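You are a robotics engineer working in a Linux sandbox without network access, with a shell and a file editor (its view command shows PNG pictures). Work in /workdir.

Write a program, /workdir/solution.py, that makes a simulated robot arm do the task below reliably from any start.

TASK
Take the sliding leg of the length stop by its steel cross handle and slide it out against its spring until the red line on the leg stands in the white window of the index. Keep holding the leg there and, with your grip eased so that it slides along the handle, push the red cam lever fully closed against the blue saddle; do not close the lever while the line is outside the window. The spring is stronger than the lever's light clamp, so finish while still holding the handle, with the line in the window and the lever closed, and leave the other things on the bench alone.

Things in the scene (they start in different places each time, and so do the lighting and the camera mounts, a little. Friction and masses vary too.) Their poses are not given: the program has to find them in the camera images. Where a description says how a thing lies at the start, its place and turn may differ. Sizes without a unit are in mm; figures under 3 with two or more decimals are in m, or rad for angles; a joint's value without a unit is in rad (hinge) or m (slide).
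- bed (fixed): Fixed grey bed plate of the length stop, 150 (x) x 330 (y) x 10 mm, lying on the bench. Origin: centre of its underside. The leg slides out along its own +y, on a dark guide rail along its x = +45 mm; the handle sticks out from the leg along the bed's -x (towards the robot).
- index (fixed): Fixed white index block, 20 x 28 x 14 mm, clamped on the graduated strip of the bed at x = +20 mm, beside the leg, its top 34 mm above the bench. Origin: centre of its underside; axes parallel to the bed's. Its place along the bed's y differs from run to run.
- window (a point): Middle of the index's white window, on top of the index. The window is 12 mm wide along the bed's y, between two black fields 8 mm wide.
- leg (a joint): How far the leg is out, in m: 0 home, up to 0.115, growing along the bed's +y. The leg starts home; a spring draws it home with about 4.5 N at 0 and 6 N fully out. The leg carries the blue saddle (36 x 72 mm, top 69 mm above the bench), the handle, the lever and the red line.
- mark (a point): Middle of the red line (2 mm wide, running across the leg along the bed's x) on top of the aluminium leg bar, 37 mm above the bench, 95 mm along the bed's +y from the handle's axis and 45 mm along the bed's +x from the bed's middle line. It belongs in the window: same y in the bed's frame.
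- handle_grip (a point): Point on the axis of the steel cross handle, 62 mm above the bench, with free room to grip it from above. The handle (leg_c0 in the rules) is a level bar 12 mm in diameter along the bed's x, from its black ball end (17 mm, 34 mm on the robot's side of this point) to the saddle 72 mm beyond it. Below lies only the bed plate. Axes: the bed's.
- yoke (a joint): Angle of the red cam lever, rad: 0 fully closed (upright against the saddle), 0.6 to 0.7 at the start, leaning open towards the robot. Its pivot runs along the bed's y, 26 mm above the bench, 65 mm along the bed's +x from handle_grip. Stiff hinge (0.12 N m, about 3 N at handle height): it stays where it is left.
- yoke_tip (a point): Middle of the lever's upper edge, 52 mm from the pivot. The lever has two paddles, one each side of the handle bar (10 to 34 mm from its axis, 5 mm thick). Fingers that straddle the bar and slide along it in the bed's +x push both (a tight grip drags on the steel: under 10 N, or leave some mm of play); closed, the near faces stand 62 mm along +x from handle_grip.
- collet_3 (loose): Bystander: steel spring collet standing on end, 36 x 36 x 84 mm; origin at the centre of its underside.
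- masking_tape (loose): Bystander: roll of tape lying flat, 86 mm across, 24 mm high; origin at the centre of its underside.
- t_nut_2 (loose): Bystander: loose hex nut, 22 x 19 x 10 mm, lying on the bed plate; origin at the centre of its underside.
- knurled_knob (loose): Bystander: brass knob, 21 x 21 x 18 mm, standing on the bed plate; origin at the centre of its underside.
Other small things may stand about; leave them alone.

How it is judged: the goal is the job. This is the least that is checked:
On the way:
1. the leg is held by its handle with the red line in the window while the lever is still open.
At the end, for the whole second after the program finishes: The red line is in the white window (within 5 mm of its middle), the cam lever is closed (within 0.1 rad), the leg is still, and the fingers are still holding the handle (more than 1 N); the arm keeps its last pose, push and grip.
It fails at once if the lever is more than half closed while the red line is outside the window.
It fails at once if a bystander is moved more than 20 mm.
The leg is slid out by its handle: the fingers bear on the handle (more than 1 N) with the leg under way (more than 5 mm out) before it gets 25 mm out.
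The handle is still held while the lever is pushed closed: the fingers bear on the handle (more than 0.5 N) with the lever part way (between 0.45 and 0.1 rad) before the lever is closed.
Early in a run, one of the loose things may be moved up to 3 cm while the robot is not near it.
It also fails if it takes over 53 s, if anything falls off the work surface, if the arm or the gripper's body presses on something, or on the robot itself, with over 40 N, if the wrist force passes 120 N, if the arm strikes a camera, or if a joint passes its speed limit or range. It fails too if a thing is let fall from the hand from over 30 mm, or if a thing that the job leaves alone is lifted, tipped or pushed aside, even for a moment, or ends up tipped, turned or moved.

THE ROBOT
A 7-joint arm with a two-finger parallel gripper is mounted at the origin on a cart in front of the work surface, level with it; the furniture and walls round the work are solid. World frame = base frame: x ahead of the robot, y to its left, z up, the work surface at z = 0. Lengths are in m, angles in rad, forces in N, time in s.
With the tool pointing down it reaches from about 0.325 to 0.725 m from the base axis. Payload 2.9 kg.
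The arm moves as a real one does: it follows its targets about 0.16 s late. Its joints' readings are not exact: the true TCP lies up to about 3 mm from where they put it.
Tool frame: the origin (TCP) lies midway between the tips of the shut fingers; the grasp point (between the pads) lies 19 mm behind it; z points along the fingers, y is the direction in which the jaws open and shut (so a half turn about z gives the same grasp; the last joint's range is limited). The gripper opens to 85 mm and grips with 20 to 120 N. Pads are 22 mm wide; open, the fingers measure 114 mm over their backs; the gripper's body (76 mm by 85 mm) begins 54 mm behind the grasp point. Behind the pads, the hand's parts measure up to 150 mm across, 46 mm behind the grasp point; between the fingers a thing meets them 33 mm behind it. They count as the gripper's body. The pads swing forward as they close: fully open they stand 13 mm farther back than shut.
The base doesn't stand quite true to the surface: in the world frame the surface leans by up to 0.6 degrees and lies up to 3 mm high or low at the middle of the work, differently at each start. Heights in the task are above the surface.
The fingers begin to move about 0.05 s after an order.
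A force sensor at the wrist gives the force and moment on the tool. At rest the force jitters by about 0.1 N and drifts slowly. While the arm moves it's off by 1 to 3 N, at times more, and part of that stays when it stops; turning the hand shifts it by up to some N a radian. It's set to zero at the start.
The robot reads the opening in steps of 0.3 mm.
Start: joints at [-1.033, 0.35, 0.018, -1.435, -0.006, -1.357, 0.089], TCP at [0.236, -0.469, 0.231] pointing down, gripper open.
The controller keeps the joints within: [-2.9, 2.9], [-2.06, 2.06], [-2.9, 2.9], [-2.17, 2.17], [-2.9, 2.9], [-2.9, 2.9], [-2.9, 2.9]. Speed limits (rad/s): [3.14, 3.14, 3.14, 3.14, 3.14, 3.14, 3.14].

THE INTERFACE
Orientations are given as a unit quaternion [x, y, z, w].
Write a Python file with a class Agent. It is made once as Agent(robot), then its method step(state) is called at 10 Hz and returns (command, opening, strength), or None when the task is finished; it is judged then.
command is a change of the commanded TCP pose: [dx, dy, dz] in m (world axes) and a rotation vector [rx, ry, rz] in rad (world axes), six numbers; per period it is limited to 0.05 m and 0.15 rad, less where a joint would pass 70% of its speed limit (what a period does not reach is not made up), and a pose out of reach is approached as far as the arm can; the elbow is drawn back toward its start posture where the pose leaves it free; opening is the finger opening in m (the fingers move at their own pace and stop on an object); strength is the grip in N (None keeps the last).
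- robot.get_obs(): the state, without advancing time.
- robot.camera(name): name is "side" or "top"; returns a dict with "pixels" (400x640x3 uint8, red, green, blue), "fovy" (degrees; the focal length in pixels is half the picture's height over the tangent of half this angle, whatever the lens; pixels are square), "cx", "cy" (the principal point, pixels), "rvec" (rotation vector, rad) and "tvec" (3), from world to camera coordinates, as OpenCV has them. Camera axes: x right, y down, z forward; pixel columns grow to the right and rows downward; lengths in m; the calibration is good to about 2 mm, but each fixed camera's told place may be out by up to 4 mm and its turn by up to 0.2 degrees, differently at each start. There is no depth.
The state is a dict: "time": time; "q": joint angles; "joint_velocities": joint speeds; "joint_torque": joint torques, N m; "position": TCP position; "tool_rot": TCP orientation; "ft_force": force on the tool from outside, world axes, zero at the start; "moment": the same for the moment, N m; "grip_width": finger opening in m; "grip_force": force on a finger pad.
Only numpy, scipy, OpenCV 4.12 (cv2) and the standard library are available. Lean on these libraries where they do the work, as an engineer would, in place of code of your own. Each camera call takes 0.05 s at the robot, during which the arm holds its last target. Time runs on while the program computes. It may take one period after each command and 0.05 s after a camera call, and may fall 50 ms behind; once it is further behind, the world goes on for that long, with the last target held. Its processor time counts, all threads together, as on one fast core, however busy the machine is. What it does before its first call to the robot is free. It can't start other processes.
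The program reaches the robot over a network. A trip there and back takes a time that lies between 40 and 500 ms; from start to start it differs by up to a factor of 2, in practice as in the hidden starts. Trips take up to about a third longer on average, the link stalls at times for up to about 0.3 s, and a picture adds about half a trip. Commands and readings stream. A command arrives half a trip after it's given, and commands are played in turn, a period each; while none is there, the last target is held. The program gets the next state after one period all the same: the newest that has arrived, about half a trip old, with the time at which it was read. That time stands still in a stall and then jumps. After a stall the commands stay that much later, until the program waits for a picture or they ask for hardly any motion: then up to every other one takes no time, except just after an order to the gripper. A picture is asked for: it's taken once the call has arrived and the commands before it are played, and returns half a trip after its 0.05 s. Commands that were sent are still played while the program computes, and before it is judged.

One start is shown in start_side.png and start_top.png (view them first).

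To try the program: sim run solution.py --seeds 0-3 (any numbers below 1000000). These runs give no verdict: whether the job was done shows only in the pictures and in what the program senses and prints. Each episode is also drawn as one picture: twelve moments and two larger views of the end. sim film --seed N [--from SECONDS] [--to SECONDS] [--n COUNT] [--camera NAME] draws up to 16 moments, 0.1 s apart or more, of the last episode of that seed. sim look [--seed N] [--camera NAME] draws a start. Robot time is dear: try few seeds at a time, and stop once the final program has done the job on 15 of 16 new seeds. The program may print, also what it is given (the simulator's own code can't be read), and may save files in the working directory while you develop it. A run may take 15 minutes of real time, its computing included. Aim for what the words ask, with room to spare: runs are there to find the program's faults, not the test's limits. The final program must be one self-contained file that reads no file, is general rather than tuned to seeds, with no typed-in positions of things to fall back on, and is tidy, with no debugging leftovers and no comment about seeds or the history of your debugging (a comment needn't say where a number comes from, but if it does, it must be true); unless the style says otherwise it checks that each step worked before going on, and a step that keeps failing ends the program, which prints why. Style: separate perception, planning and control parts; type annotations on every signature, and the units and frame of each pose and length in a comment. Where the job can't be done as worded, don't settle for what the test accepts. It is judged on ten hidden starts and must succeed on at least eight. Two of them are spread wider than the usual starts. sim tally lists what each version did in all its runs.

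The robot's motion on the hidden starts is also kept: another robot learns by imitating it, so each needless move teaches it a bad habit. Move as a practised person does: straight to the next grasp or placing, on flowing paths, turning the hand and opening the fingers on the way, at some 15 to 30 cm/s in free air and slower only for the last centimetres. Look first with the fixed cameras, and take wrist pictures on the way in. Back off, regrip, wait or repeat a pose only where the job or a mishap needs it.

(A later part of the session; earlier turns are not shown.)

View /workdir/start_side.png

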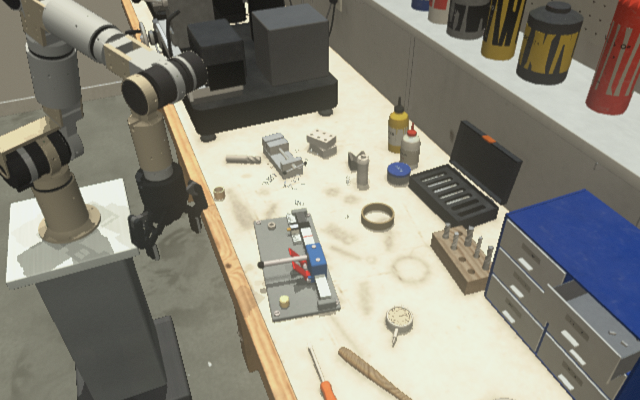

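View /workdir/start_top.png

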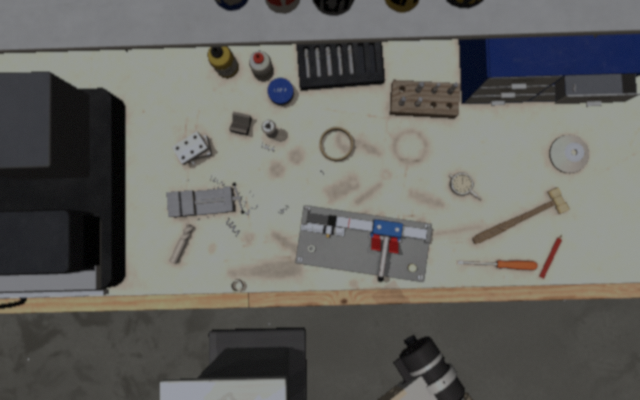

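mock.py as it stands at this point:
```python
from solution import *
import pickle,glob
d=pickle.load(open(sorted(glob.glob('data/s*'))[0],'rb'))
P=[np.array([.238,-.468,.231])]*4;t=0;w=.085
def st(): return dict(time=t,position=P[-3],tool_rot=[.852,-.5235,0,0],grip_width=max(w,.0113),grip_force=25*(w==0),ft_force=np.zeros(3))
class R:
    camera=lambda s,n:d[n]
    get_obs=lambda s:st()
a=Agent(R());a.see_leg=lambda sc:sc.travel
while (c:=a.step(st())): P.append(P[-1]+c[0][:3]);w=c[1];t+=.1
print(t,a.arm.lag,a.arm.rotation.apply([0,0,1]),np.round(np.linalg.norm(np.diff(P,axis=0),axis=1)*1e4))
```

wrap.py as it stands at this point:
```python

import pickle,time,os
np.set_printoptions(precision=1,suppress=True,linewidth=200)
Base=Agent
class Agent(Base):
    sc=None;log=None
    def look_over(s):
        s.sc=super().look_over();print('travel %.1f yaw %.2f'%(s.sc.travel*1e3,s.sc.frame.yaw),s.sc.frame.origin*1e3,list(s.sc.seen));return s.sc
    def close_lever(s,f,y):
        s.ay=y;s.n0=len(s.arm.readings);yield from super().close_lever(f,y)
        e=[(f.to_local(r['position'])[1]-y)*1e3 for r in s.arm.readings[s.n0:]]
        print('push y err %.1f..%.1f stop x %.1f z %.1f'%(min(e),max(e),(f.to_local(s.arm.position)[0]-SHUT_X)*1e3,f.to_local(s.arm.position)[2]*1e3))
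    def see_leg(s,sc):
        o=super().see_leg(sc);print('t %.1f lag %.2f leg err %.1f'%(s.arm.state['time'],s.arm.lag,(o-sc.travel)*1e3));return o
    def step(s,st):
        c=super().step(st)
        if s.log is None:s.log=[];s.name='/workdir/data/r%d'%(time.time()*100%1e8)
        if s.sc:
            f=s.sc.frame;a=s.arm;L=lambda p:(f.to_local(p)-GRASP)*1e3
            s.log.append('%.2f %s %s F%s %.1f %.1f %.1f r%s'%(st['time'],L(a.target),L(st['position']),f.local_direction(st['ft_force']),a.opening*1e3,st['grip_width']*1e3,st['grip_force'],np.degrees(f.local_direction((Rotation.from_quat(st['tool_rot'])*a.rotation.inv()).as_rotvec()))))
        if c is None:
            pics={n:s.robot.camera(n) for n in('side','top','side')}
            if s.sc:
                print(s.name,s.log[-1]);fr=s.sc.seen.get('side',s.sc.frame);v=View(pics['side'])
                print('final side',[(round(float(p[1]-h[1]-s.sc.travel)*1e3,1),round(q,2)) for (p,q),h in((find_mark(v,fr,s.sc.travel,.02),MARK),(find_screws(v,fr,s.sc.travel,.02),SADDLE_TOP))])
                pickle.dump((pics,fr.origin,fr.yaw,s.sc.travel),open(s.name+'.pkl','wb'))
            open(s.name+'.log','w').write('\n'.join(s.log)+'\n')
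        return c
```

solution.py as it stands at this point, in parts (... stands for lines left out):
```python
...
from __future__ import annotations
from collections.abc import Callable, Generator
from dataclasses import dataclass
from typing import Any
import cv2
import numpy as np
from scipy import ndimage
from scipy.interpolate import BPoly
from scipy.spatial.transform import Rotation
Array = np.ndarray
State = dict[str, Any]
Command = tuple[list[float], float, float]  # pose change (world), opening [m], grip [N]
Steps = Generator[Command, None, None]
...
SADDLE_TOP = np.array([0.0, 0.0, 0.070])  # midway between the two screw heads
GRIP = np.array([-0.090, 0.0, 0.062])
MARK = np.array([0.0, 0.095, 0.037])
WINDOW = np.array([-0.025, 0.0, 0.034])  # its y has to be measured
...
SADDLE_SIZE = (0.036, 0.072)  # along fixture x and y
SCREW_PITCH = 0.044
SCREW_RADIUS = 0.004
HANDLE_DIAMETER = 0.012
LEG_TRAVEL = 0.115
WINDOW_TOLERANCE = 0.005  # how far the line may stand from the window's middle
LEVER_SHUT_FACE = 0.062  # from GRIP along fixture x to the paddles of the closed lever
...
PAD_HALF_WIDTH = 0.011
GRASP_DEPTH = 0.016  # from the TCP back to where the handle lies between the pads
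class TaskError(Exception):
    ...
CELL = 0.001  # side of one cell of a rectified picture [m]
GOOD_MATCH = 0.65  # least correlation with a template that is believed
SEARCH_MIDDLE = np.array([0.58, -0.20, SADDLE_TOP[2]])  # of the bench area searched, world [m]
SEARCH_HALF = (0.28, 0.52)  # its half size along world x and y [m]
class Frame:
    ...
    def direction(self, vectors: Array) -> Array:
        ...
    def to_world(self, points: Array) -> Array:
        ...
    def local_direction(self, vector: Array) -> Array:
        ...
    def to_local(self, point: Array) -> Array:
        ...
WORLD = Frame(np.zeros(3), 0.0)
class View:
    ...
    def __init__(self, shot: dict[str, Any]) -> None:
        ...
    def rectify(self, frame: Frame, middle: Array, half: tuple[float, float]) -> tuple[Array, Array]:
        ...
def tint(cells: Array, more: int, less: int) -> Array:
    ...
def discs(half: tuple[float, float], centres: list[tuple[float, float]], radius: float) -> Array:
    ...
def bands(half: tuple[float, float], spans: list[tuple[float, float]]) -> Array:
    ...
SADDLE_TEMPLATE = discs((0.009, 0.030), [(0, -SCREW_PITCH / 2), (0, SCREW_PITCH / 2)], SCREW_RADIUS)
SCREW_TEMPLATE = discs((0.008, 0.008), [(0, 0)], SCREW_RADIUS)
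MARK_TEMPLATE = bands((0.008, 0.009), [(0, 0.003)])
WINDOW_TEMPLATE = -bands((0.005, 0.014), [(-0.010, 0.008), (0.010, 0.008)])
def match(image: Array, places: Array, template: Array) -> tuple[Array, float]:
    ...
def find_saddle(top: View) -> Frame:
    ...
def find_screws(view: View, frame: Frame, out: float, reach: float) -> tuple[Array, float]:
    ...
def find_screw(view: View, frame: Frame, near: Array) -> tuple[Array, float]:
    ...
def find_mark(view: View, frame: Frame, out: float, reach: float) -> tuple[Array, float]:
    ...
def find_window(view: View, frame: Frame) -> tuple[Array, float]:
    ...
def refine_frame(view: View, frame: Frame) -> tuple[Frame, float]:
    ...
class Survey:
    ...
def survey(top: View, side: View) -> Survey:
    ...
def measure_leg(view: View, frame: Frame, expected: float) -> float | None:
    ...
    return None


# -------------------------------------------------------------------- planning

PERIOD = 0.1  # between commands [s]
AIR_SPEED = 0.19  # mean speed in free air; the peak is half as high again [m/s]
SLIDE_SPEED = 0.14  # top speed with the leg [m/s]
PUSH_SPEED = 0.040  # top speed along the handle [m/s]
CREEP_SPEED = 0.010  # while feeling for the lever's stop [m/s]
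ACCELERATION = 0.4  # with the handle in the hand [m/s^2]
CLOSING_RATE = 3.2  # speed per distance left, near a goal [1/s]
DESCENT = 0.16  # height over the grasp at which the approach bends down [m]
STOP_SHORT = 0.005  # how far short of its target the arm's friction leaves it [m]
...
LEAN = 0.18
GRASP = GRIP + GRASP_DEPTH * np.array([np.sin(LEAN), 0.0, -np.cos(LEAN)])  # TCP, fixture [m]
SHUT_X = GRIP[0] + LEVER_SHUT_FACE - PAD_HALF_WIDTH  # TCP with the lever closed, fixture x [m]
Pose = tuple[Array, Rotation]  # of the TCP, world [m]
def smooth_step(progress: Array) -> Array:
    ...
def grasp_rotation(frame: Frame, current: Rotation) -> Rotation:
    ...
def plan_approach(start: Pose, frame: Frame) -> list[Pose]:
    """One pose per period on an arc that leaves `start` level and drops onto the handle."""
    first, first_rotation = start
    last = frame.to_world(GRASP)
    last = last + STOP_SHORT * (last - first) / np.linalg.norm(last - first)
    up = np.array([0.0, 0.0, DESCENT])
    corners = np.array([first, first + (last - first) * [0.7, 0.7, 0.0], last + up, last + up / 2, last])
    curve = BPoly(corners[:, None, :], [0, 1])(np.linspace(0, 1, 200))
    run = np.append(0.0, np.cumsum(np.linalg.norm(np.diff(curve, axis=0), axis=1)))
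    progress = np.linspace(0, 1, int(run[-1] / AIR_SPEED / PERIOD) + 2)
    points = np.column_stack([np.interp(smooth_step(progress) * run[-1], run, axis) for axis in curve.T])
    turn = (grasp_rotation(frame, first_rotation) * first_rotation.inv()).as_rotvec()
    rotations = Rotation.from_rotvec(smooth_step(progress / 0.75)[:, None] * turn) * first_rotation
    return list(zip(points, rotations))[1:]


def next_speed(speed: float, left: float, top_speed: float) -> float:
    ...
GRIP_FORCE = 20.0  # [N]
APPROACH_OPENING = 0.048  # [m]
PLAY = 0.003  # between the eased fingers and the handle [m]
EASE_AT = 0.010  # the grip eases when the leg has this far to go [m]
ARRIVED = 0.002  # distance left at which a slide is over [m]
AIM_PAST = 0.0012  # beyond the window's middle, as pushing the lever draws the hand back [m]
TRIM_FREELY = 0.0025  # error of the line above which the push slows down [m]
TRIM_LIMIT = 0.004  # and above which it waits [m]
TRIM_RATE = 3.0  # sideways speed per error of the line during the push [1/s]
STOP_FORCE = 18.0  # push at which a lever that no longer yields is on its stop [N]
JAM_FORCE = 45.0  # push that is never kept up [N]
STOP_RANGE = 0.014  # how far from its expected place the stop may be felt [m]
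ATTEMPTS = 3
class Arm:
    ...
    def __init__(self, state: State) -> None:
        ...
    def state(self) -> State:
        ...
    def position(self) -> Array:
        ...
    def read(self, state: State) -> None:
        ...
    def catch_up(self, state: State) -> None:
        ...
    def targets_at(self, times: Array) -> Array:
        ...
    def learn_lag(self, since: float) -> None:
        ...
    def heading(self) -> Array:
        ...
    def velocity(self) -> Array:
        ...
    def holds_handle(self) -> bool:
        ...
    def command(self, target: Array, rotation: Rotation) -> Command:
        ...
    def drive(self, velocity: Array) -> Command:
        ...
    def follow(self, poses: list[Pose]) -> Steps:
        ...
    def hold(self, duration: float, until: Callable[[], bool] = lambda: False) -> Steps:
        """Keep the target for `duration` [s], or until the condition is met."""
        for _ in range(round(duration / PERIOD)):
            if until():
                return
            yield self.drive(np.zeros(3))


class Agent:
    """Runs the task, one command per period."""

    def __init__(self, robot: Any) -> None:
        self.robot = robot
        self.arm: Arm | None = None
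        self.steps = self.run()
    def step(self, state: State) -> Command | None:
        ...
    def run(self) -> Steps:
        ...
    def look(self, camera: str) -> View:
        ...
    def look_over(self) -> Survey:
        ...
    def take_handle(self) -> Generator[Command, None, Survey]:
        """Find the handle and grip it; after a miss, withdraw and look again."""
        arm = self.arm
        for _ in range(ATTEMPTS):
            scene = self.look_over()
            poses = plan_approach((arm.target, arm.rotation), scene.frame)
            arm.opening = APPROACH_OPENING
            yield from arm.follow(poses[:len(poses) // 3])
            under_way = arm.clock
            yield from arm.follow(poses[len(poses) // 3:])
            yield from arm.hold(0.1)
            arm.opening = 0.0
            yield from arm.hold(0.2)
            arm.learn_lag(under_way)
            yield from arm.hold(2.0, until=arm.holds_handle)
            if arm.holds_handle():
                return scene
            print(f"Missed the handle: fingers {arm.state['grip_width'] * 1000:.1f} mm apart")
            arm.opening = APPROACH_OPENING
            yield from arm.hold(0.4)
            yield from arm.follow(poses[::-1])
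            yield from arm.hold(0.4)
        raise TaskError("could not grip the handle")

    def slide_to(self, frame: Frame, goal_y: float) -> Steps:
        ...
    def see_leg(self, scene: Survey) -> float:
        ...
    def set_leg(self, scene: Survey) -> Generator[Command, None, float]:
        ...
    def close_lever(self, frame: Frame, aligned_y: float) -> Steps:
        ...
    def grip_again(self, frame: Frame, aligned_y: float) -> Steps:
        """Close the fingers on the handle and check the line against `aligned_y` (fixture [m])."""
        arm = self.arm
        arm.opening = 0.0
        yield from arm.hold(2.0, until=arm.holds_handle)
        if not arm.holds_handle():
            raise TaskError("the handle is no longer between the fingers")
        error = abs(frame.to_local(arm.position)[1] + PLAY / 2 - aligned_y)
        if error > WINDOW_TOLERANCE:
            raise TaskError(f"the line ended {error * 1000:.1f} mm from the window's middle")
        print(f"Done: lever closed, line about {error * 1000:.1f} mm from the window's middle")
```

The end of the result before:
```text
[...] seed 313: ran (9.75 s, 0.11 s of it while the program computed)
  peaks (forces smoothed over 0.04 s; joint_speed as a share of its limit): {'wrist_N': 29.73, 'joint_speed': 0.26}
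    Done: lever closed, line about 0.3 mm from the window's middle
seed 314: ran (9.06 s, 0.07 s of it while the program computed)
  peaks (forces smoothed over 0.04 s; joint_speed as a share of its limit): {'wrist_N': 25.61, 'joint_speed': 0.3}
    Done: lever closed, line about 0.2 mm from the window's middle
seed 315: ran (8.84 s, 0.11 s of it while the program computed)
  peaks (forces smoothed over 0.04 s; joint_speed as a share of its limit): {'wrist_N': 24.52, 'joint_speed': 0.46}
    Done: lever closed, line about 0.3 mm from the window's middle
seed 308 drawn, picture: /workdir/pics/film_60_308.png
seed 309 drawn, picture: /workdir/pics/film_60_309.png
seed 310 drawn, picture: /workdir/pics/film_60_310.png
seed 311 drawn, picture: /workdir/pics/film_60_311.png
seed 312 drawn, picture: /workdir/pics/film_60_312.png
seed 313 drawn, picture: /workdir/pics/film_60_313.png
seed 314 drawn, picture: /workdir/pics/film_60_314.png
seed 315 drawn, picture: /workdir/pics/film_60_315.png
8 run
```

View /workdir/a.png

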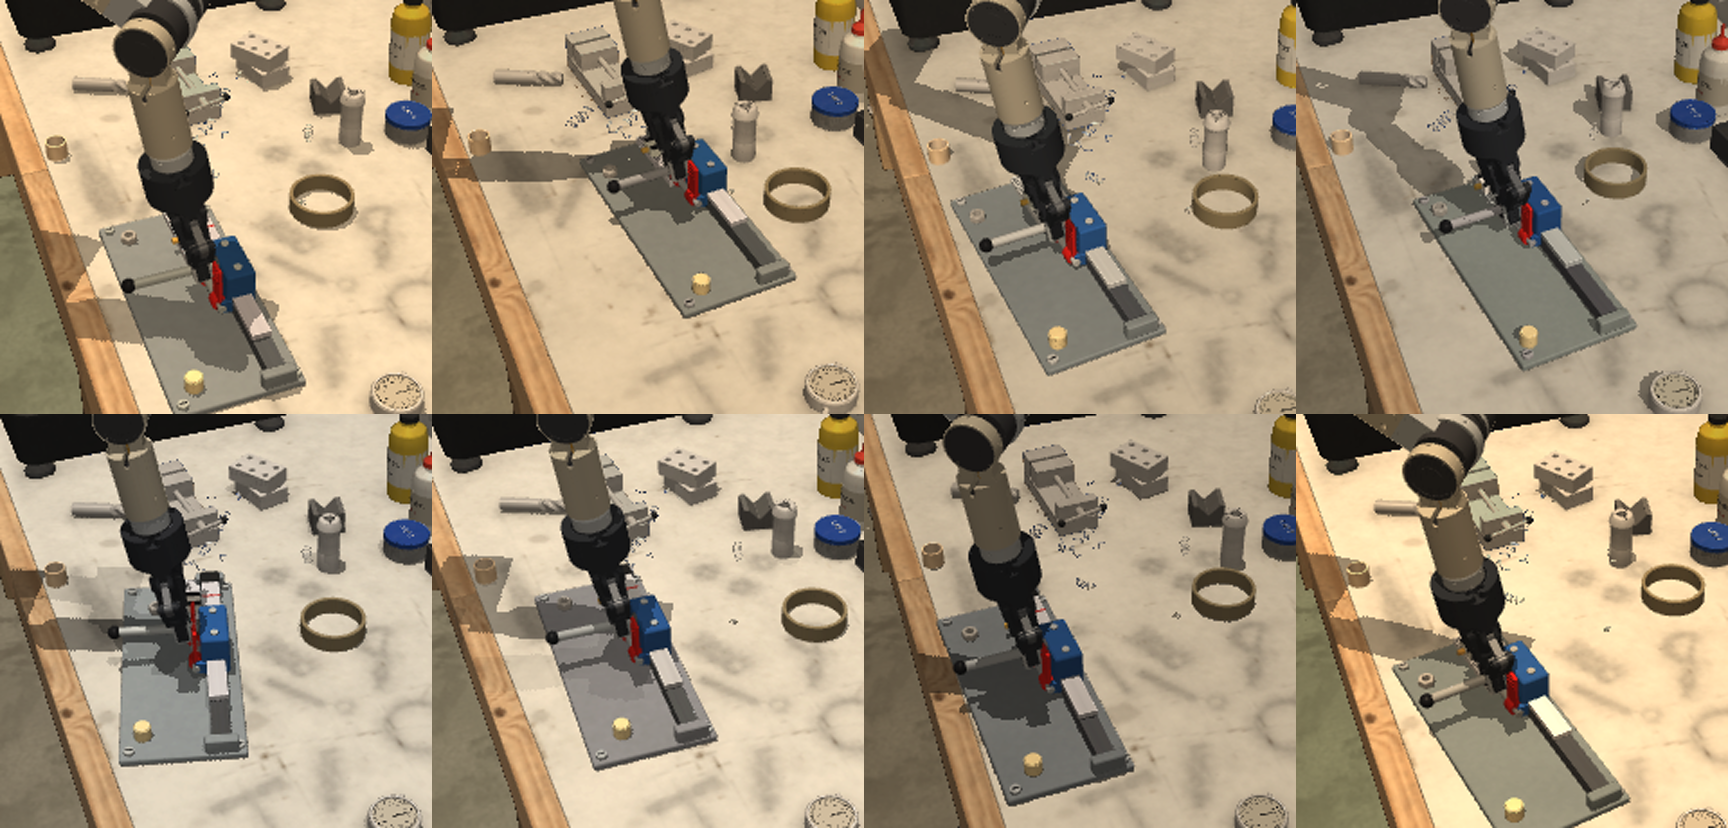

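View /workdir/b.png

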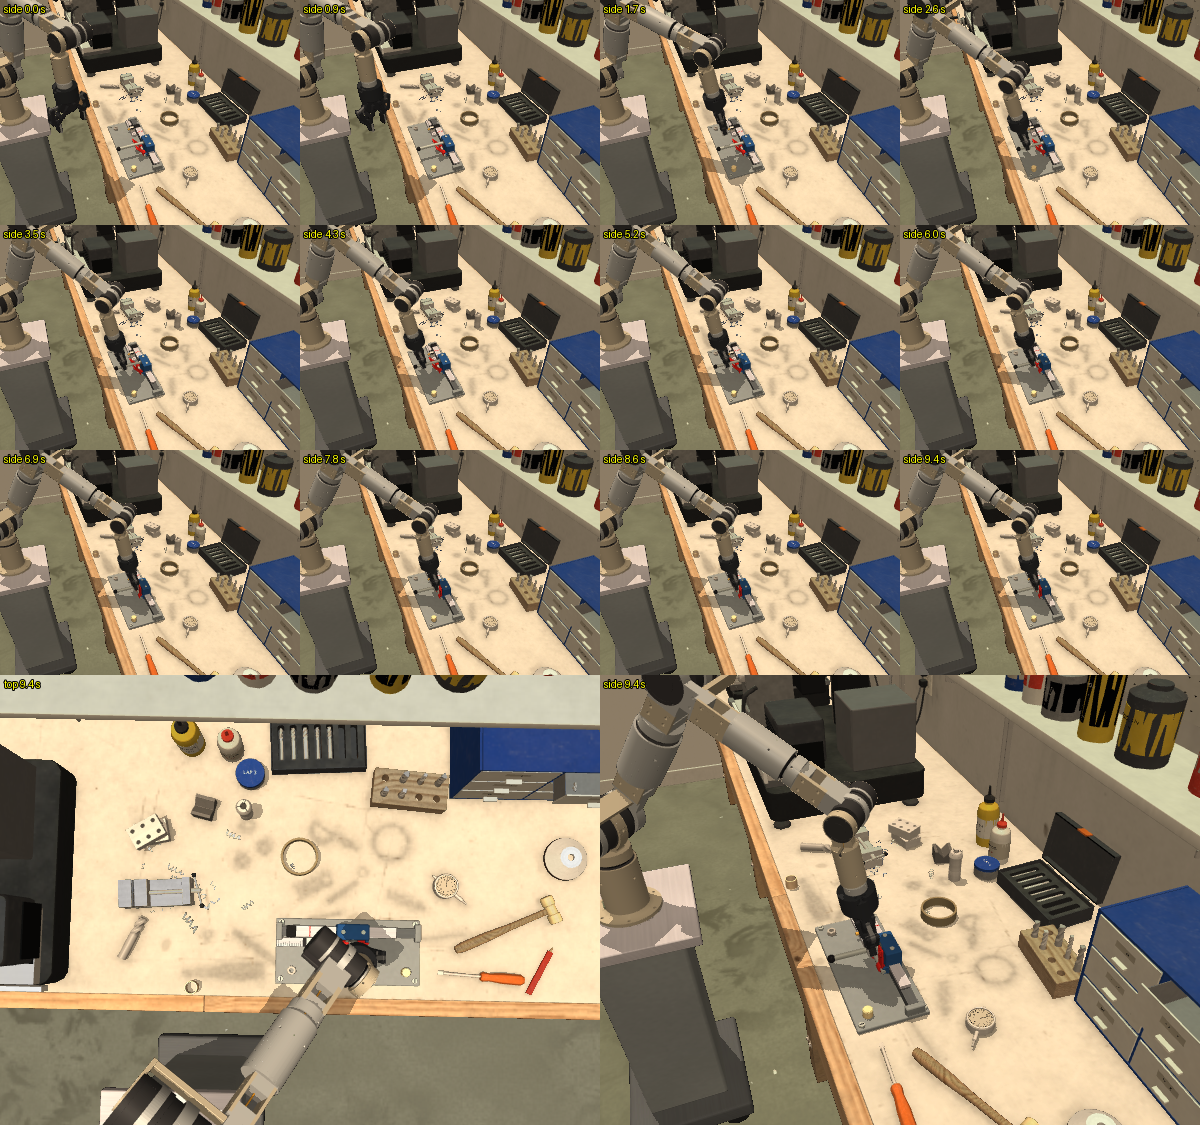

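```bash
cd /workdir; sed -i "s/            s.log.append('%.2f/            s.log.append(str(np.array(st['joint_velocities']))+str(np.array(st['q']))+' %.2f/" wrap.py; sed -i "s/s.log.append(str(np.array(st\['joint_velocities'\]))+str(np.array(st\['q'\]))+' %.2f \(.*\)'%(/s.log.append(str(np.array(st['joint_velocities']))+str(np.array(st['q']))+' %.2f \1'%(/" wrap.py; cat solution.py wrap.py > dev.py; sim run dev.py --seeds 311 | tee out.txt; head -32 $(grep -o '/workdir/data/r[0-9]*' out.txt).log
```

```text
seed 311: ran (9.37 s, 0.12 s of it while the program computed)
  peaks (forces smoothed over 0.04 s; joint_speed as a share of its limit): {'wrist_N': 24.07, 'joint_speed': 0.69}
  printed:
    travel 87.9 yaw 0.12 [ 597.3 -393.5    0. ] ['top', 'side']
    t 4.8 lag 0.34 leg err 0.7
    push y err -0.7..2.9 stop x -0.6 z 42.0
    Done: lever closed, line about 0.1 mm from the window's middle
    /workdir/data/r21507044 [ 0.  0. -0.  0.  0. -0. -0.][-0.5  0.7  0.1 -1.5  0.  -0.9 -0.6] 7.58 [65.3 96.8 -2.7] [47.7 85.9 -4.3] F[-21.   -5.2  11.3] 0.0 11.3 28.4 r[-0.8  1.2 -1. ]
    final side [(6.3, 0.17), (-1.4, 0.77)]
seed 311 drawn, picture: /workdir/pics/film_61_311.png
1 run
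[-0. -0.  0.  0. -0. -0. -0.][-1.   0.3  0.  -1.4 -0.  -1.4  0.1] 0.00 [-276.3  -29.5  184.5] [-278.7  -29.8  184.5] F[0. 0. 0.] 48.0 85.5 0.0 r[ 0.1  0.1 -0.7]
[-0. -0. -0.  0.  0. -0.  0.][-1.   0.3  0.  -1.4 -0.  -1.4  0.1] 0.51 [-269.4  -28.8  184.5] [-278.7  -29.8  184.6] F[-0.2  0.  -0. ] 48.0 85.5 0.0 r[ 0.3  0.3 -2.8]
[ 0. -0. -0.  0. -0. -0. -0.][-1.   0.3  0.  -1.4 -0.  -1.4  0.1] 0.61 [-258.4  -27.6  184.4] [-278.7  -29.9  184.7] F[-0.   0.2  0.1] 48.0 77.8 0.0 r[ 0.6  0.8 -6. ]
[ 0.  -0.   0.   0.  -0.   0.  -0.1][-1.   0.3  0.  -1.4 -0.  -1.4  0.1] 0.71 [-243.8  -26.1  184.2] [-278.3  -29.7  184.9] F[-0.5  0.  -0.1] 48.0 63.9 0.0 r[ 0.9  1.3 -9.7]
[ 0.1 -0.   0.1  0.  -0.   0.1 -0.3][-1.   0.3  0.  -1.4 -0.  -1.4  0.1] 0.82 [-226.   -24.2  183.7] [-272.5  -29.1  185.3] F[-0.1 -0.   0.4] 48.0 48.7 0.0 r[  1.2   1.8 -12.8]
[ 0.1 -0.   0.1 -0.  -0.   0.1 -0.4][-1.   0.3  0.  -1.4 -0.  -1.3  0. ] 0.91 [-205.5  -22.   182.7] [-262.9  -28.2  185.3] F[-0.4 -0.5  0.4] 48.0 48.1 0.0 r[  1.4   2.2 -15.7]
[ 0.1  0.   0.2 -0.  -0.   0.1 -0.5][-1.   0.3  0.1 -1.4 -0.  -1.3 -0. ] 1.01 [-182.8  -19.5  181.2] [-249.6  -26.7  185. ] F[-1.6  0.1  0.2] 48.0 48.1 0.0 r[  1.6   2.5 -17.9]
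[ 0.1  0.   0.2  0.  -0.   0.1 -0.6][-1.   0.3  0.1 -1.4 -0.  -1.3 -0.1] 1.11 [-158.3  -16.9  178.8] [-233.5  -24.2  184.7] F[-1.2  1.2  0.1] 48.0 48.1 0.0 r[  1.8   2.7 -19.6]
[ 0.1  0.   0.2  0.1 -0.   0.1 -0.6][-1.   0.3  0.1 -1.4 -0.  -1.3 -0.1] 1.21 [-132.7  -14.2  175.1] [-214.6  -21.8  185.9] F[-0.  -0.6 -0.7] 48.0 48.1 0.0 r[  1.7   2.8 -20.5]
[ 0.1  0.1  0.3  0.1 -0.   0.1 -0.7][-1.   0.4  0.1 -1.4 -0.  -1.3 -0.2] 1.32 [-106.4  -11.4  169.7] [-191.   -19.5  186. ] F[-0.1 -0.5  0.3] 48.0 48.1 0.0 r[  1.5   2.6 -20.4]
[ 0.1  0.1  0.3  0.1 -0.   0.1 -0.7][-1.   0.4  0.2 -1.4 -0.  -1.3 -0.3] 1.40 [-80.3  -8.6 161.8] [-171.3  -17.5  184.4] F[-0.1 -0.   0.9] 48.0 48.1 0.0 r[  1.6   2.7 -21.1]
[ 0.2  0.2  0.3  0.1 -0.   0.1 -0.7][-1.   0.4  0.2 -1.4 -0.  -1.3 -0.3] 1.51 [-55.4  -5.9 150.4] [-144.4  -14.7  180.9] F[-1.  -0.5 -0.5] 48.0 48.1 0.0 r[  1.4   2.5 -19.6]
[ 0.2  0.2  0.3  0.2 -0.   0.2 -0.7][-0.9  0.4  0.2 -1.4 -0.  -1.3 -0.4] 1.61 [-33.6  -3.6 134.8] [-118.6  -12.1  176. ] F[ 0.1 -0.9 -0.6] 48.0 48.1 0.0 r[  1.2   2.3 -18. ]
[ 0.2  0.3  0.2  0.2 -0.1  0.2 -0.6][-0.9  0.4  0.2 -1.4 -0.  -1.2 -0.5] 1.72 [-16.9  -1.8 115. ] [-90.7  -9.3 168.1] F[-0.2 -0.   0.8] 48.0 48.1 0.0 r[  0.9   2.  -15.3]
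[ 0.2  0.3  0.2  0.1 -0.1  0.2 -0.6][-0.9  0.4  0.3 -1.4 -0.  -1.2 -0.5] 1.80 [-6.1 -0.7 92.8] [-70.   -7.1 159.5] F[-0.2 -0.1 -0.4] 48.0 48.1 0.0 r[  0.7   1.7 -13.5]
[ 0.2  0.3  0.1  0.  -0.1  0.3 -0.5][-0.9  0.5  0.3 -1.3 -0.  -1.2 -0.6] 1.92 [-0.2 -0.  70.7] [-43.4  -3.8 142.9] F[0.4 0.  0.3] 48.0 48.1 0.0 r[ 0.3  1.1 -9.2]
[ 0.2  0.3  0.1 -0.  -0.1  0.4 -0.4][-0.9  0.5  0.3 -1.3 -0.  -1.2 -0.6] 2.01 [ 2.6  0.3 50.3] [-25.2  -0.8 126.6] F[ 0.  -0.7  0.1] 48.0 48.1 0.0 r[-0.1  0.7 -5.5]
[ 0.1  0.3  0.  -0.1 -0.   0.4 -0.3][-0.9  0.5  0.3 -1.3 -0.  -1.1 -0.7] 2.12 [ 3.7  0.4 32.4] [ -7.2   0.6 107.1] F[-0.1  1.   0.1] 48.0 48.1 0.0 r[-0.6 -0.1 -2.1]
[ 0.1  0.3 -0.1 -0.1 -0.   0.4 -0.2][-0.8  0.6  0.3 -1.4 -0.1 -1.1 -0.7] 2.20 [ 4.1  0.4 17.7] [-1.2  0.3 89.5] F[-0.7 -0.   0.6] 48.0 48.1 0.0 r[-0.8 -0.2 -0.7]
[ 0.1  0.2 -0.1 -0.1 -0.   0.4 -0.1][-0.8  0.6  0.3 -1.4 -0.1 -1.  -0.7] 2.31 [4.1 0.4 6.7] [ 2.4 -0.5 67.1] F[-0.1 -0.1 -0.4] 48.0 48.1 0.0 r[-0.9 -0.3  0.1]
[ 0.1  0.2 -0.1 -0.1  0.   0.3 -0.1][-0.8  0.6  0.3 -1.4 -0.1 -1.  -0.7] 2.40 [ 4.2  0.4 -0.3] [ 4.3 -0.8 50.1] F[-0.1 -0.1  0.3] 48.0 48.1 0.0 r[-0.9 -0.3  0.4]
[ 0.1  0.2 -0.1 -0.1 -0.   0.3 -0. ][-0.8  0.6  0.3 -1.4 -0.1 -1.  -0.7] 2.51 [ 4.2  0.4 -2.7] [ 5.4 -1.  33. ] F[-0.4  0.2  0.2] 48.0 48.1 0.0 r[-1.  -0.3  0.5]
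[ 0.   0.2 -0.1 -0.1 -0.   0.2 -0. ][-0.8  0.7  0.3 -1.4 -0.1 -0.9 -0.7] 2.61 [ 4.2  0.4 -2.7] [ 4.9 -0.8 18.8] F[-0.4 -0.  -0.2] 48.0 48.1 0.0 r[-0.9 -0.1  0.5]
[ 0.   0.1 -0.1 -0.1  0.1  0.1 -0. ][-0.8  0.7  0.2 -1.4 -0.1 -0.9 -0.7] 2.71 [ 4.2  0.4 -2.7] [ 3.5 -0.7  8.2] F[-0.7  0.1 -0.2] 0.0 48.1 0.0 r[-0.8  0.   0.4]
[ 0.   0.  -0.1 -0.   0.   0.1 -0. ][-0.8  0.7  0.2 -1.4 -0.  -0.9 -0.7] 2.81 [ 4.2  0.4 -2.7] [ 2.7 -0.7  2.4] F[-0.4  0.3  0. ] 0.0 48.1 0.0 r[-0.6  0.1  0.2]
[ 0.   0.  -0.1  0.   0.   0.  -0. ][-0.8  0.7  0.2 -1.4 -0.  -0.9 -0.7] 2.91 [ 4.2  0.4 -2.7] [ 1.9 -1.1 -0.1] F[-0.2  0.   0.1] 0.0 39.8 0.0 r[-0.6  0.1  0.1]
[ 0.   0.  -0.1  0.   0.   0.  -0. ][-0.8  0.7  0.2 -1.4 -0.  -0.9 -0.7] 3.01 [ 4.2  0.4 -2.7] [ 0.8 -1.5 -1.3] F[-0.1 -0.1  0.1] 0.0 24.7 0.0 r[-0.5  0.1 -0. ]
[-0.  -0.   0.  -0.  -0.1  0.   2.2][-0.8  0.7  0.2 -1.4 -0.  -0.9 -0.7] 3.10 [ 4.2  4.4 -2.7] [-0.1 -1.5 -2. ] F[-1.8  7.4  9.9] 0.0 11.3 21.7 r[-0.3  0.1 -0.8]
[ 0.   0.  -0.1 -0.   0.   0.  -0.1][-0.8  0.7  0.2 -1.4 -0.  -0.9 -0.7] 3.21 [ 4.2 12.4 -2.7] [-0.1 -1.5 -2. ] F[-0.8 -1.   5. ] 0.0 11.3 24.7 r[-0.4  0.1 -0.6]
[ 0.1  0.  -0.1 -0.  -0.   0.   0. ][-0.8  0.7  0.2 -1.4 -0.  -0.9 -0.7] 3.32 [ 4.2 24.4 -2.7] [-0.1 -1.5 -2. ] F[-1.6 -1.6  5.7] 0.0 11.3 24.9 r[-0.5  0.2 -0.5]
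[ 0.1 -0.  -0.1 -0.1  0.   0.1 -0. ][-0.8  0.7  0.2 -1.4 -0.  -0.9 -0.7] 3.42 [ 4.2 38.4 -2.7] [-0.2 -1.6 -2.1] F[-3.9 -2.7 14.5] 0.0 11.3 26.0 r[-0.9  0.3 -0.3]
[ 0.1 -0.1 -0.1 -0.2  0.1  0.1  0.1][-0.8  0.7  0.2 -1.4 -0.  -0.9 -0.7] 3.50 [ 4.2 52.4 -2.7] [-0.1  0.1 -2.1] F[-1.7 -7.2 11.4] 0.0 11.3 25.6 r[-1.2  0.1 -0.5]
```

```bash
cd /workdir; python3 - <<'E'
s=open('solution.py').read()
def R(a,b):
    global s
    assert s.count(a)==1,a
    s=s.replace(a,b)
R('''SLIDE_SPEED =''','''TURN_SPEED = 0.67  # largest mean rate of turn in free air; the peak is twice that [rad/s]
SLIDE_SPEED =''')
R('''    progress = np.linspace(0, 1, int(run[-1] / AIR_SPEED / PERIOD) + 2)
''','''    turn = (grasp_rotation(frame, first_rotation) * first_rotation.inv()).as_rotvec()
    duration = max(run[-1] / AIR_SPEED, np.linalg.norm(turn) / TURN_SPEED)
    progress = np.linspace(0, 1, int(duration / PERIOD) + 2)
''')
R('''axis in curve.T])
    turn = (grasp_rotation(frame, first_rotation) * first_rotation.inv()).as_rotvec()
''','''axis in curve.T])
''')
R('''            yield from arm.hold(0.1)
            arm.opening = 0.0
            yield from arm.hold(0.2)
            arm.learn_lag(under_way)
            yield from arm.hold(2.0, until=arm.holds_handle)
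''','''            yield from arm.grip()
            arm.learn_lag(under_way)
''')
R('''        arm.opening = 0.0
        yield from arm.hold(2.0, until=arm.holds_handle)
''','''        yield from arm.grip()
''')
R('''            yield self.drive(np.zeros(3))
''','''            yield self.drive(np.zeros(3))

    def grip(self) -> Steps:
        """Close on the handle, slowing as the pads meet it so that the wrist is not jolted."""
        for opening in [gap for gap in CLOSING_STEPS if gap < self.opening]:
            self.opening = opening
            yield self.drive(np.zeros(3))
        self.opening = 0.0
        yield from self.hold(2.0, until=self.holds_handle)
''')
R('''PLAY =''','''CLOSING_STEPS = (0.036, 0.025, 0.018, 0.014, 0.012, 0.0105)  # openings, one each period [m]
PLAY =''')
open('solution.py','w').write(s)
E
python3 mock.py | head -1; cat solution.py wrap.py > dev.py; sim run dev.py --seeds 310-311 | tee out.txt; for f in $(grep -o '/workdir/data/r[0-9]*' out.txt); do sed -n 22,36p $f.log; tail -9 $f.log; echo; done
```

```text
Stopped: the lever's stop was not felt
seed 310: ran (10.03 s, 0.11 s of it while the program computed)
  peaks (forces smoothed over 0.04 s; joint_speed as a share of its limit): {'wrist_N': 28.68, 'joint_speed': 0.46}
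  printed:
    travel 55.0 yaw 0.11 [ 521.7 -349.1    0. ] ['top', 'side']
    t 4.5 lag 0.32 leg err 0.0
    push y err -0.8..3.2 stop x 2.7 z 45.3
    Done: lever closed, line about 0.6 mm from the window's middle
    /workdir/data/r21511799 [ 0. -0. -0. -0. -0.  0.  0.][-0.6  0.5  0.  -1.7  0.1 -0.8 -0.7] 8.11 [66.4 62.6 -3.1] [51.1 53.  -1. ] F[-24.6  -5.1  14.2] 0.0 11.3 24.5 r[-0.4  0.8 -0.6]
    final side [(-4.3, 0.19), (-1.1, 0.93)]
seed 311: ran (9.78 s, 0.12 s of it while the program computed)
  peaks (forces smoothed over 0.04 s; joint_speed as a share of its limit): {'wrist_N': 23.63, 'joint_speed': 0.29}
  printed:
    travel 87.9 yaw 0.12 [ 597.3 -393.5    0. ] ['top', 'side']
    t 5.1 lag 0.34 leg err 0.8
    push y err -0.6..3.2 stop x -0.5 z 42.7
    Done: lever closed, line about 0.4 mm from the window's middle
    /workdir/data/r21511796 [ 0.  0. -0.  0.  0. -0. -0.][-0.5  0.7  0.1 -1.5  0.  -0.9 -0.6] 7.99 [61.9 93.7 -2.7] [47.7 85.6 -3.6] F[-20.5  -5.2  10.8] 0.0 11.3 24.0 r[-0.6  1.  -0.7]
    final side [(-19.0, 0.23), (-1.8, 0.77)]
seed 310 drawn, picture: /workdir/pics/film_63_310.png
seed 311 drawn, picture: /workdir/pics/film_63_311.png
2 run
[-0.   0.1 -0.1 -0.   0.   0.1 -0. ][-0.8  0.5  0.2 -1.7  0.  -0.8 -0.8] 2.46 [ 3.6  1.5 -3.1] [ 2.7 -2.   4.9] F[-0.1 -0.3 -0.1] 18.0 38.3 0.0 r[-0.5 -0.4  0.2]
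[ 0.   0.  -0.1 -0.   0.   0.  -0. ][-0.8  0.5  0.2 -1.7  0.  -0.8 -0.8] 2.57 [ 3.6  1.5 -3.1] [-0.4 -4.1  2. ] F[-0.8 -0.4 -0.5] 14.0 25.8 0.0 r[-0.6 -0.2 -0.2]
[ 0.1  0.  -0.   0.   0.   0.  -0. ][-0.8  0.5  0.2 -1.7  0.  -0.8 -0.8] 2.67 [ 3.6  1.5 -3.1] [-0.3 -3.4  0.6] F[-0.7 -0.1 -0.1] 12.0 18.1 0.0 r[-0.5 -0.2 -0.2]
[ 0.1  0.  -0.   0.   0.  -0.  -0. ][-0.8  0.5  0.2 -1.7  0.  -0.8 -0.8] 2.76 [ 3.6  1.5 -3.1] [ 1.4 -1.2 -0.2] F[-0.7 -0.2 -0.2] 10.5 14.0 0.0 r[-0.4 -0.2  0. ]
[ 0.   0.  -0.1  0.   0.   0.  -0.1][-0.8  0.5  0.2 -1.7  0.1 -0.8 -0.8] 2.87 [ 3.6  1.5 -3.1] [ 1.4 -1.8 -0.7] F[-0.6 -0.9  0.4] 0.0 11.9 0.6 r[-0.4 -0.3 -0.6]
[ 0.  0. -0.  0.  0. -0. -0.][-0.8  0.5  0.2 -1.7  0.1 -0.8 -0.8] 2.97 [ 3.6  5.5 -3.1] [ 1.4 -1.8 -0.7] F[-1.4 -1.4  2.7] 0.0 11.3 20.8 r[-0.4 -0.3 -0.5]
[ 0.  0. -0.  0.  0. -0. -0.][-0.8  0.5  0.2 -1.7  0.1 -0.8 -0.8] 3.06 [ 3.6 13.5 -3.1] [ 1.4 -1.8 -0.7] F[-1.8 -1.9  2.2] 0.0 11.3 20.9 r[-0.4 -0.3 -0.3]
[ 0.1  0.  -0.  -0.  -0.   0.  -0. ][-0.8  0.5  0.2 -1.7  0.1 -0.8 -0.8] 3.16 [ 3.6 25.5 -3.1] [ 1.4 -1.8 -0.7] F[-1.7 -2.6  0.7] 0.0 11.3 21.0 r[-0.6 -0.2 -0.1]
[ 0.1 -0.  -0.1 -0.   0.   0.   0. ][-0.8  0.5  0.2 -1.7  0.1 -0.8 -0.8] 3.25 [ 3.6 37.3 -3.1] [ 1.4 -1.5 -0.7] F[-2.9 -6.7  2.9] 0.0 11.3 21.2 r[-0.7 -0.1 -0.1]
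[ 0.2 -0.1 -0.1 -0.2  0.   0.1  0.1][-0.8  0.5  0.1 -1.7  0.1 -0.8 -0.8] 3.36 [ 3.6 45.5 -3.1] [ 1.4  4.8 -0.8] F[-3.9 -5.7  6.8] 0.0 11.3 21.7 r[-0.7 -0.1 -0.1]
[ 0.2 -0.1 -0.1 -0.2  0.1  0.1  0.1][-0.8  0.5  0.1 -1.7  0.1 -0.8 -0.8] 3.46 [ 3.6 51.  -3.1] [ 1.4 14.8 -0.9] F[-4.1 -5.8  6.3] 0.0 11.3 21.7 r[-0.7 -0.1 -0.1]
[ 0.2 -0.1 -0.1 -0.2  0.   0.1  0.1][-0.7  0.5  0.1 -1.8  0.1 -0.8 -0.8] 3.57 [ 3.6 54.7 -3.1] [ 1.5 26.2 -0.9] F[-5.2 -5.7  5.9] 0.0 11.3 21.7 r[-0.7 -0.  -0. ]
[ 0.2 -0.1 -0.1 -0.2  0.   0.1  0.1][-0.7  0.5  0.1 -1.8  0.1 -0.7 -0.8] 3.66 [ 3.6 57.4 -3.1] [ 1.5 34.1 -1. ] F[-5.  -5.4  5.6] 15.0 11.3 21.7 r[-0.7 -0.  -0. ]
[ 0.1 -0.1 -0.1 -0.1  0.   0.1  0. ][-0.7  0.5  0.1 -1.8  0.1 -0.7 -0.8] 3.76 [ 3.6 59.3 -3.1] [ 1.5 40.6 -1. ] F[-5.2 -5.9  5.1] 15.0 11.3 21.7 r[-0.6 -0.  -0. ]
[ 0.1 -0.  -0.1 -0.1  0.   0.   0. ][-0.7  0.5  0.1 -1.8  0.1 -0.7 -0.8] 3.87 [ 3.6 60.5 -3.1] [ 1.8 46.  -1.4] F[-4.2 -5.2  3.2] 15.0 14.8 2.9 r[-0.6 -0.   0.1]
[ 0.  0. -0.  0. -0. -0.  0.][-0.6  0.5  0.  -1.7  0.1 -0.8 -0.7] 7.30 [64.4 62.  -3.1] [50.6 55.3 -0.9] F[-13.7  -5.1   7.4] 15.0 15.1 6.9 r[-0.4  0.3 -0.3]
[ 0.  0. -0.  0. -0. -0.  0.][-0.6  0.5  0.  -1.7  0.1 -0.8 -0.7] 7.41 [65.4 62.3 -3.1] [50.7 54.9 -0.9] F[-15.8  -4.9   8.6] 15.0 15.1 7.9 r[-0.4  0.4 -0.4]
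[ 0.  0. -0.  0. -0. -0.  0.][-0.6  0.5  0.  -1.7  0.1 -0.8 -0.7] 7.49 [66.4 62.6 -3.1] [50.8 54.6 -0.9] F[-17.4  -4.7  10.1] 15.0 15.1 8.6 r[-0.4  0.5 -0.4]
[ 0.  0. -0.  0. -0. -0.  0.][-0.6  0.5  0.  -1.7  0.1 -0.8 -0.7] 7.60 [66.4 62.6 -3.1] [50.8 54.3 -0.9] F[-19.2  -4.9  11.3] 14.0 15.1 9.7 r[-0.4  0.6 -0.5]
[ 0.  0. -0.  0. -0. -0.  0.][-0.6  0.5  0.  -1.7  0.1 -0.8 -0.7] 7.71 [66.4 62.6 -3.1] [50.9 54.  -1. ] F[-21.   -5.2  12.6] 12.0 15.1 10.7 r[-0.4  0.6 -0.5]
[ 0.  0. -0.  0. -0. -0.  0.][-0.6  0.5  0.  -1.7  0.1 -0.8 -0.7] 7.79 [66.4 62.6 -3.1] [51.  53.8 -1. ] F[-22.8  -5.1  13.8] 10.5 15.1 11.4 r[-0.4  0.7 -0.6]
[ 0.  0. -0.  0.  0.  0.  0.][-0.6  0.5  0.  -1.7  0.1 -0.8 -0.7] 7.91 [66.4 62.6 -3.1] [50.9 53.4 -1. ] F[-23.6  -5.7  13. ] 0.0 14.3 13.3 r[-0.4  0.8 -0.4]
[-0.  0. -0.  0.  0.  0.  0.][-0.6  0.5  0.  -1.7  0.1 -0.8 -0.7] 8.00 [66.4 62.6 -3.1] [51.  53.1 -1. ] F[-24.5  -7.   12.8] 0.0 13.1 13.3 r[-0.5  0.8 -0.4]
[ 0. -0. -0. -0. -0.  0.  0.][-0.6  0.5  0.  -1.7  0.1 -0.8 -0.7] 8.11 [66.4 62.6 -3.1] [51.1 53.  -1. ] F[-24.6  -5.1  14.2] 0.0 11.3 24.5 r[-0.4  0.8 -0.6]

[ 0.1  0.2 -0.1 -0.1 -0.   0.3 -0. ][-0.8  0.6  0.3 -1.4 -0.1 -1.  -0.7] 2.51 [ 4.2  0.4 -2.7] [ 5.4 -1.  33. ] F[-0.4  0.2  0.2] 48.0 48.1 0.0 r[-1.  -0.3  0.5]
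[ 0.   0.2 -0.1 -0.1 -0.   0.2 -0. ][-0.8  0.7  0.3 -1.4 -0.1 -0.9 -0.7] 2.61 [ 4.2  0.4 -2.7] [ 4.9 -0.8 18.8] F[-0.4 -0.  -0.2] 36.0 48.1 0.0 r[-0.9 -0.1  0.5]
[ 0.   0.1 -0.1 -0.1  0.1  0.1 -0. ][-0.8  0.7  0.2 -1.4 -0.1 -0.9 -0.7] 2.71 [ 4.2  0.4 -2.7] [ 3.5 -0.7  8.2] F[-0.7  0.1 -0.2] 25.0 48.1 0.0 r[-0.8  0.   0.4]
[ 0.   0.  -0.1 -0.   0.   0.1 -0. ][-0.8  0.7  0.2 -1.4 -0.  -0.9 -0.7] 2.81 [ 4.2  0.4 -2.7] [ 2.7 -0.7  2.4] F[-0.4  0.3 -0.1] 18.0 39.8 0.0 r[-0.6  0.1  0.2]
[ 0.   0.  -0.1  0.   0.   0.  -0. ][-0.8  0.7  0.2 -1.4 -0.  -0.9 -0.7] 2.91 [ 4.2  0.4 -2.7] [ 1.9 -1.1 -0.1] F[-0.2  0.   0.1] 14.0 27.6 0.0 r[-0.6  0.1  0.1]
[ 0.   0.  -0.1  0.   0.   0.  -0. ][-0.8  0.7  0.2 -1.4 -0.  -0.9 -0.7] 3.01 [ 4.2  0.4 -2.7] [ 0.8 -1.5 -1.3] F[-0.1 -0.   0.1] 12.0 18.4 0.0 r[-0.5  0.1 -0. ]
[ 0.  0. -0.  0.  0.  0. -0.][-0.8  0.7  0.2 -1.4 -0.  -0.9 -0.7] 3.10 [ 4.2  0.4 -2.7] [-0.2 -1.7 -2. ] F[-0.3  0.2  0.1] 10.5 14.3 0.0 r[-0.4  0.1 -0.2]
[ 0.   0.  -0.1 -0.   0.1  0.   0.1][-0.8  0.7  0.2 -1.4 -0.  -0.9 -0.7] 3.21 [ 4.2  0.4 -2.7] [-0.5 -1.4 -2.6] F[-1.2 -2.1  0.9] 0.0 12.2 0.9 r[-0.3  0.2 -0.7]
[ 0. -0. -0.  0.  0.  0. -0.][-0.8  0.7  0.2 -1.4 -0.  -0.9 -0.7] 3.32 [ 4.2  4.4 -2.7] [-0.4 -1.5 -2.6] F[-1.1 -2.1  3.2] 0.0 11.3 21.1 r[-0.5  0.2 -0.5]
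[ 0.  0. -0.  0.  0. -0. -0.][-0.8  0.7  0.2 -1.4 -0.  -0.9 -0.7] 3.42 [ 4.2 12.4 -2.7] [-0.5 -1.5 -2.6] F[-1.8 -2.   3.7] 0.0 11.3 21.4 r[-0.6  0.3 -0.3]
[ 0.   0.  -0.1  0.   0.   0.  -0. ][-0.8  0.7  0.2 -1.4 -0.  -0.9 -0.7] 3.50 [ 4.2 24.4 -2.7] [-0.5 -1.5 -2.6] F[-2.7 -4.   3. ] 0.0 11.3 21.5 r[-0.6  0.3 -0.2]
[ 0.1 -0.  -0.1 -0.   0.   0.1  0. ][-0.8  0.7  0.2 -1.4 -0.  -0.9 -0.7] 3.61 [ 4.2 38.4 -2.7] [-0.4 -1.2 -2.7] F[-5.4 -5.   8.9] 0.0 11.3 22.0 r[-0.7  0.3 -0.3]
[ 0.1 -0.1 -0.1 -0.2  0.1  0.1  0.1][-0.8  0.7  0.2 -1.4 -0.  -0.9 -0.7] 3.72 [ 4.2 52.4 -2.7] [-0.4  3.1 -2.7] F[-6.6 -6.2 11.8] 0.0 11.3 22.2 r[-0.9  0.2 -0.3]
[ 0.2 -0.2 -0.1 -0.3  0.1  0.1  0.1][-0.8  0.7  0.2 -1.5 -0.  -0.9 -0.7] 3.82 [ 4.2 66.2 -2.7] [-0.3 13.1 -2.7] F[-6.4 -6.8 11.5] 0.0 11.3 22.2 r[-0.9  0.2 -0.3]
[ 0.2 -0.2 -0.1 -0.3  0.1  0.2  0.1][-0.7  0.6  0.2 -1.5 -0.  -0.9 -0.7] 3.92 [ 4.2 75.4 -2.7] [-0.2 25.9 -2.8] F[-6.5 -6.7 11. ] 0.0 11.3 22.2 r[-0.9  0.3 -0.3]
[ 0.  0. -0.  0.  0. -0.  0.][-0.6  0.6  0.1 -1.5  0.  -0.9 -0.6] 7.18 [58.9 93.2 -2.7] [46.3 88.  -3.7] F[-11.8  -5.3   5.7] 15.0 15.1 6.0 r[-0.5  0.5 -0.5]
[ 0.  0. -0.  0.  0. -0.  0.][-0.6  0.6  0.1 -1.5  0.  -0.9 -0.6] 7.28 [59.9 93.3 -2.7] [47.4 88.  -3.6] F[-11.9  -5.2   5.8] 15.0 15.1 6.1 r[-0.5  0.5 -0.5]
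[ 0.  0. -0.  0.  0. -0.  0.][-0.6  0.6  0.1 -1.5  0.  -0.9 -0.6] 7.38 [60.9 93.5 -2.7] [47.5 87.8 -3.6] F[-14.4  -5.3   7.1] 15.0 15.1 7.2 r[-0.5  0.6 -0.5]
[ 0.  0. -0.  0. -0. -0.  0.][-0.6  0.6  0.1 -1.5  0.  -0.9 -0.6] 7.42 [61.9 93.7 -2.7] [47.5 87.6 -3.6] F[-15.2  -5.1   7.7] 15.0 15.1 7.4 r[-0.5  0.7 -0.5]
[ 0.  0. -0.  0. -0. -0.  0.][-0.6  0.7  0.1 -1.5  0.  -0.9 -0.6] 7.59 [61.9 93.7 -2.7] [47.6 87.  -3.6] F[-18.1  -5.3   9.6] 14.0 15.1 8.8 r[-0.5  0.8 -0.6]
[ 0.  0. -0.  0. -0. -0.  0.][-0.5  0.7  0.1 -1.5  0.  -0.9 -0.6] 7.68 [61.9 93.7 -2.7] [47.7 86.6 -3.6] F[-19.5  -5.3  10.2] 12.0 15.1 9.9 r[-0.5  0.8 -0.7]
[ 0.  0. -0.  0.  0. -0.  0.][-0.5  0.7  0.1 -1.5  0.  -0.9 -0.6] 7.78 [61.9 93.7 -2.7] [47.7 86.2 -3.6] F[-20.2  -5.3  10.4] 10.5 14.3 11.6 r[-0.5  0.9 -0.7]
[ 0.  0. -0.  0.  0.  0.  0.][-0.5  0.7  0.1 -1.5  0.  -0.9 -0.6] 7.88 [61.9 93.7 -2.7] [47.7 85.8 -3.6] F[-20.3  -5.8  10.4] 0.0 12.2 10.9 r[-0.5  0.9 -0.7]
[ 0.  0. -0.  0.  0. -0. -0.][-0.5  0.7  0.1 -1.5  0.  -0.9 -0.6] 7.99 [61.9 93.7 -2.7] [47.7 85.6 -3.6] F[-20.5  -5.2  10.8] 0.0 11.3 24.0 r[-0.6  1.  -0.7]
```

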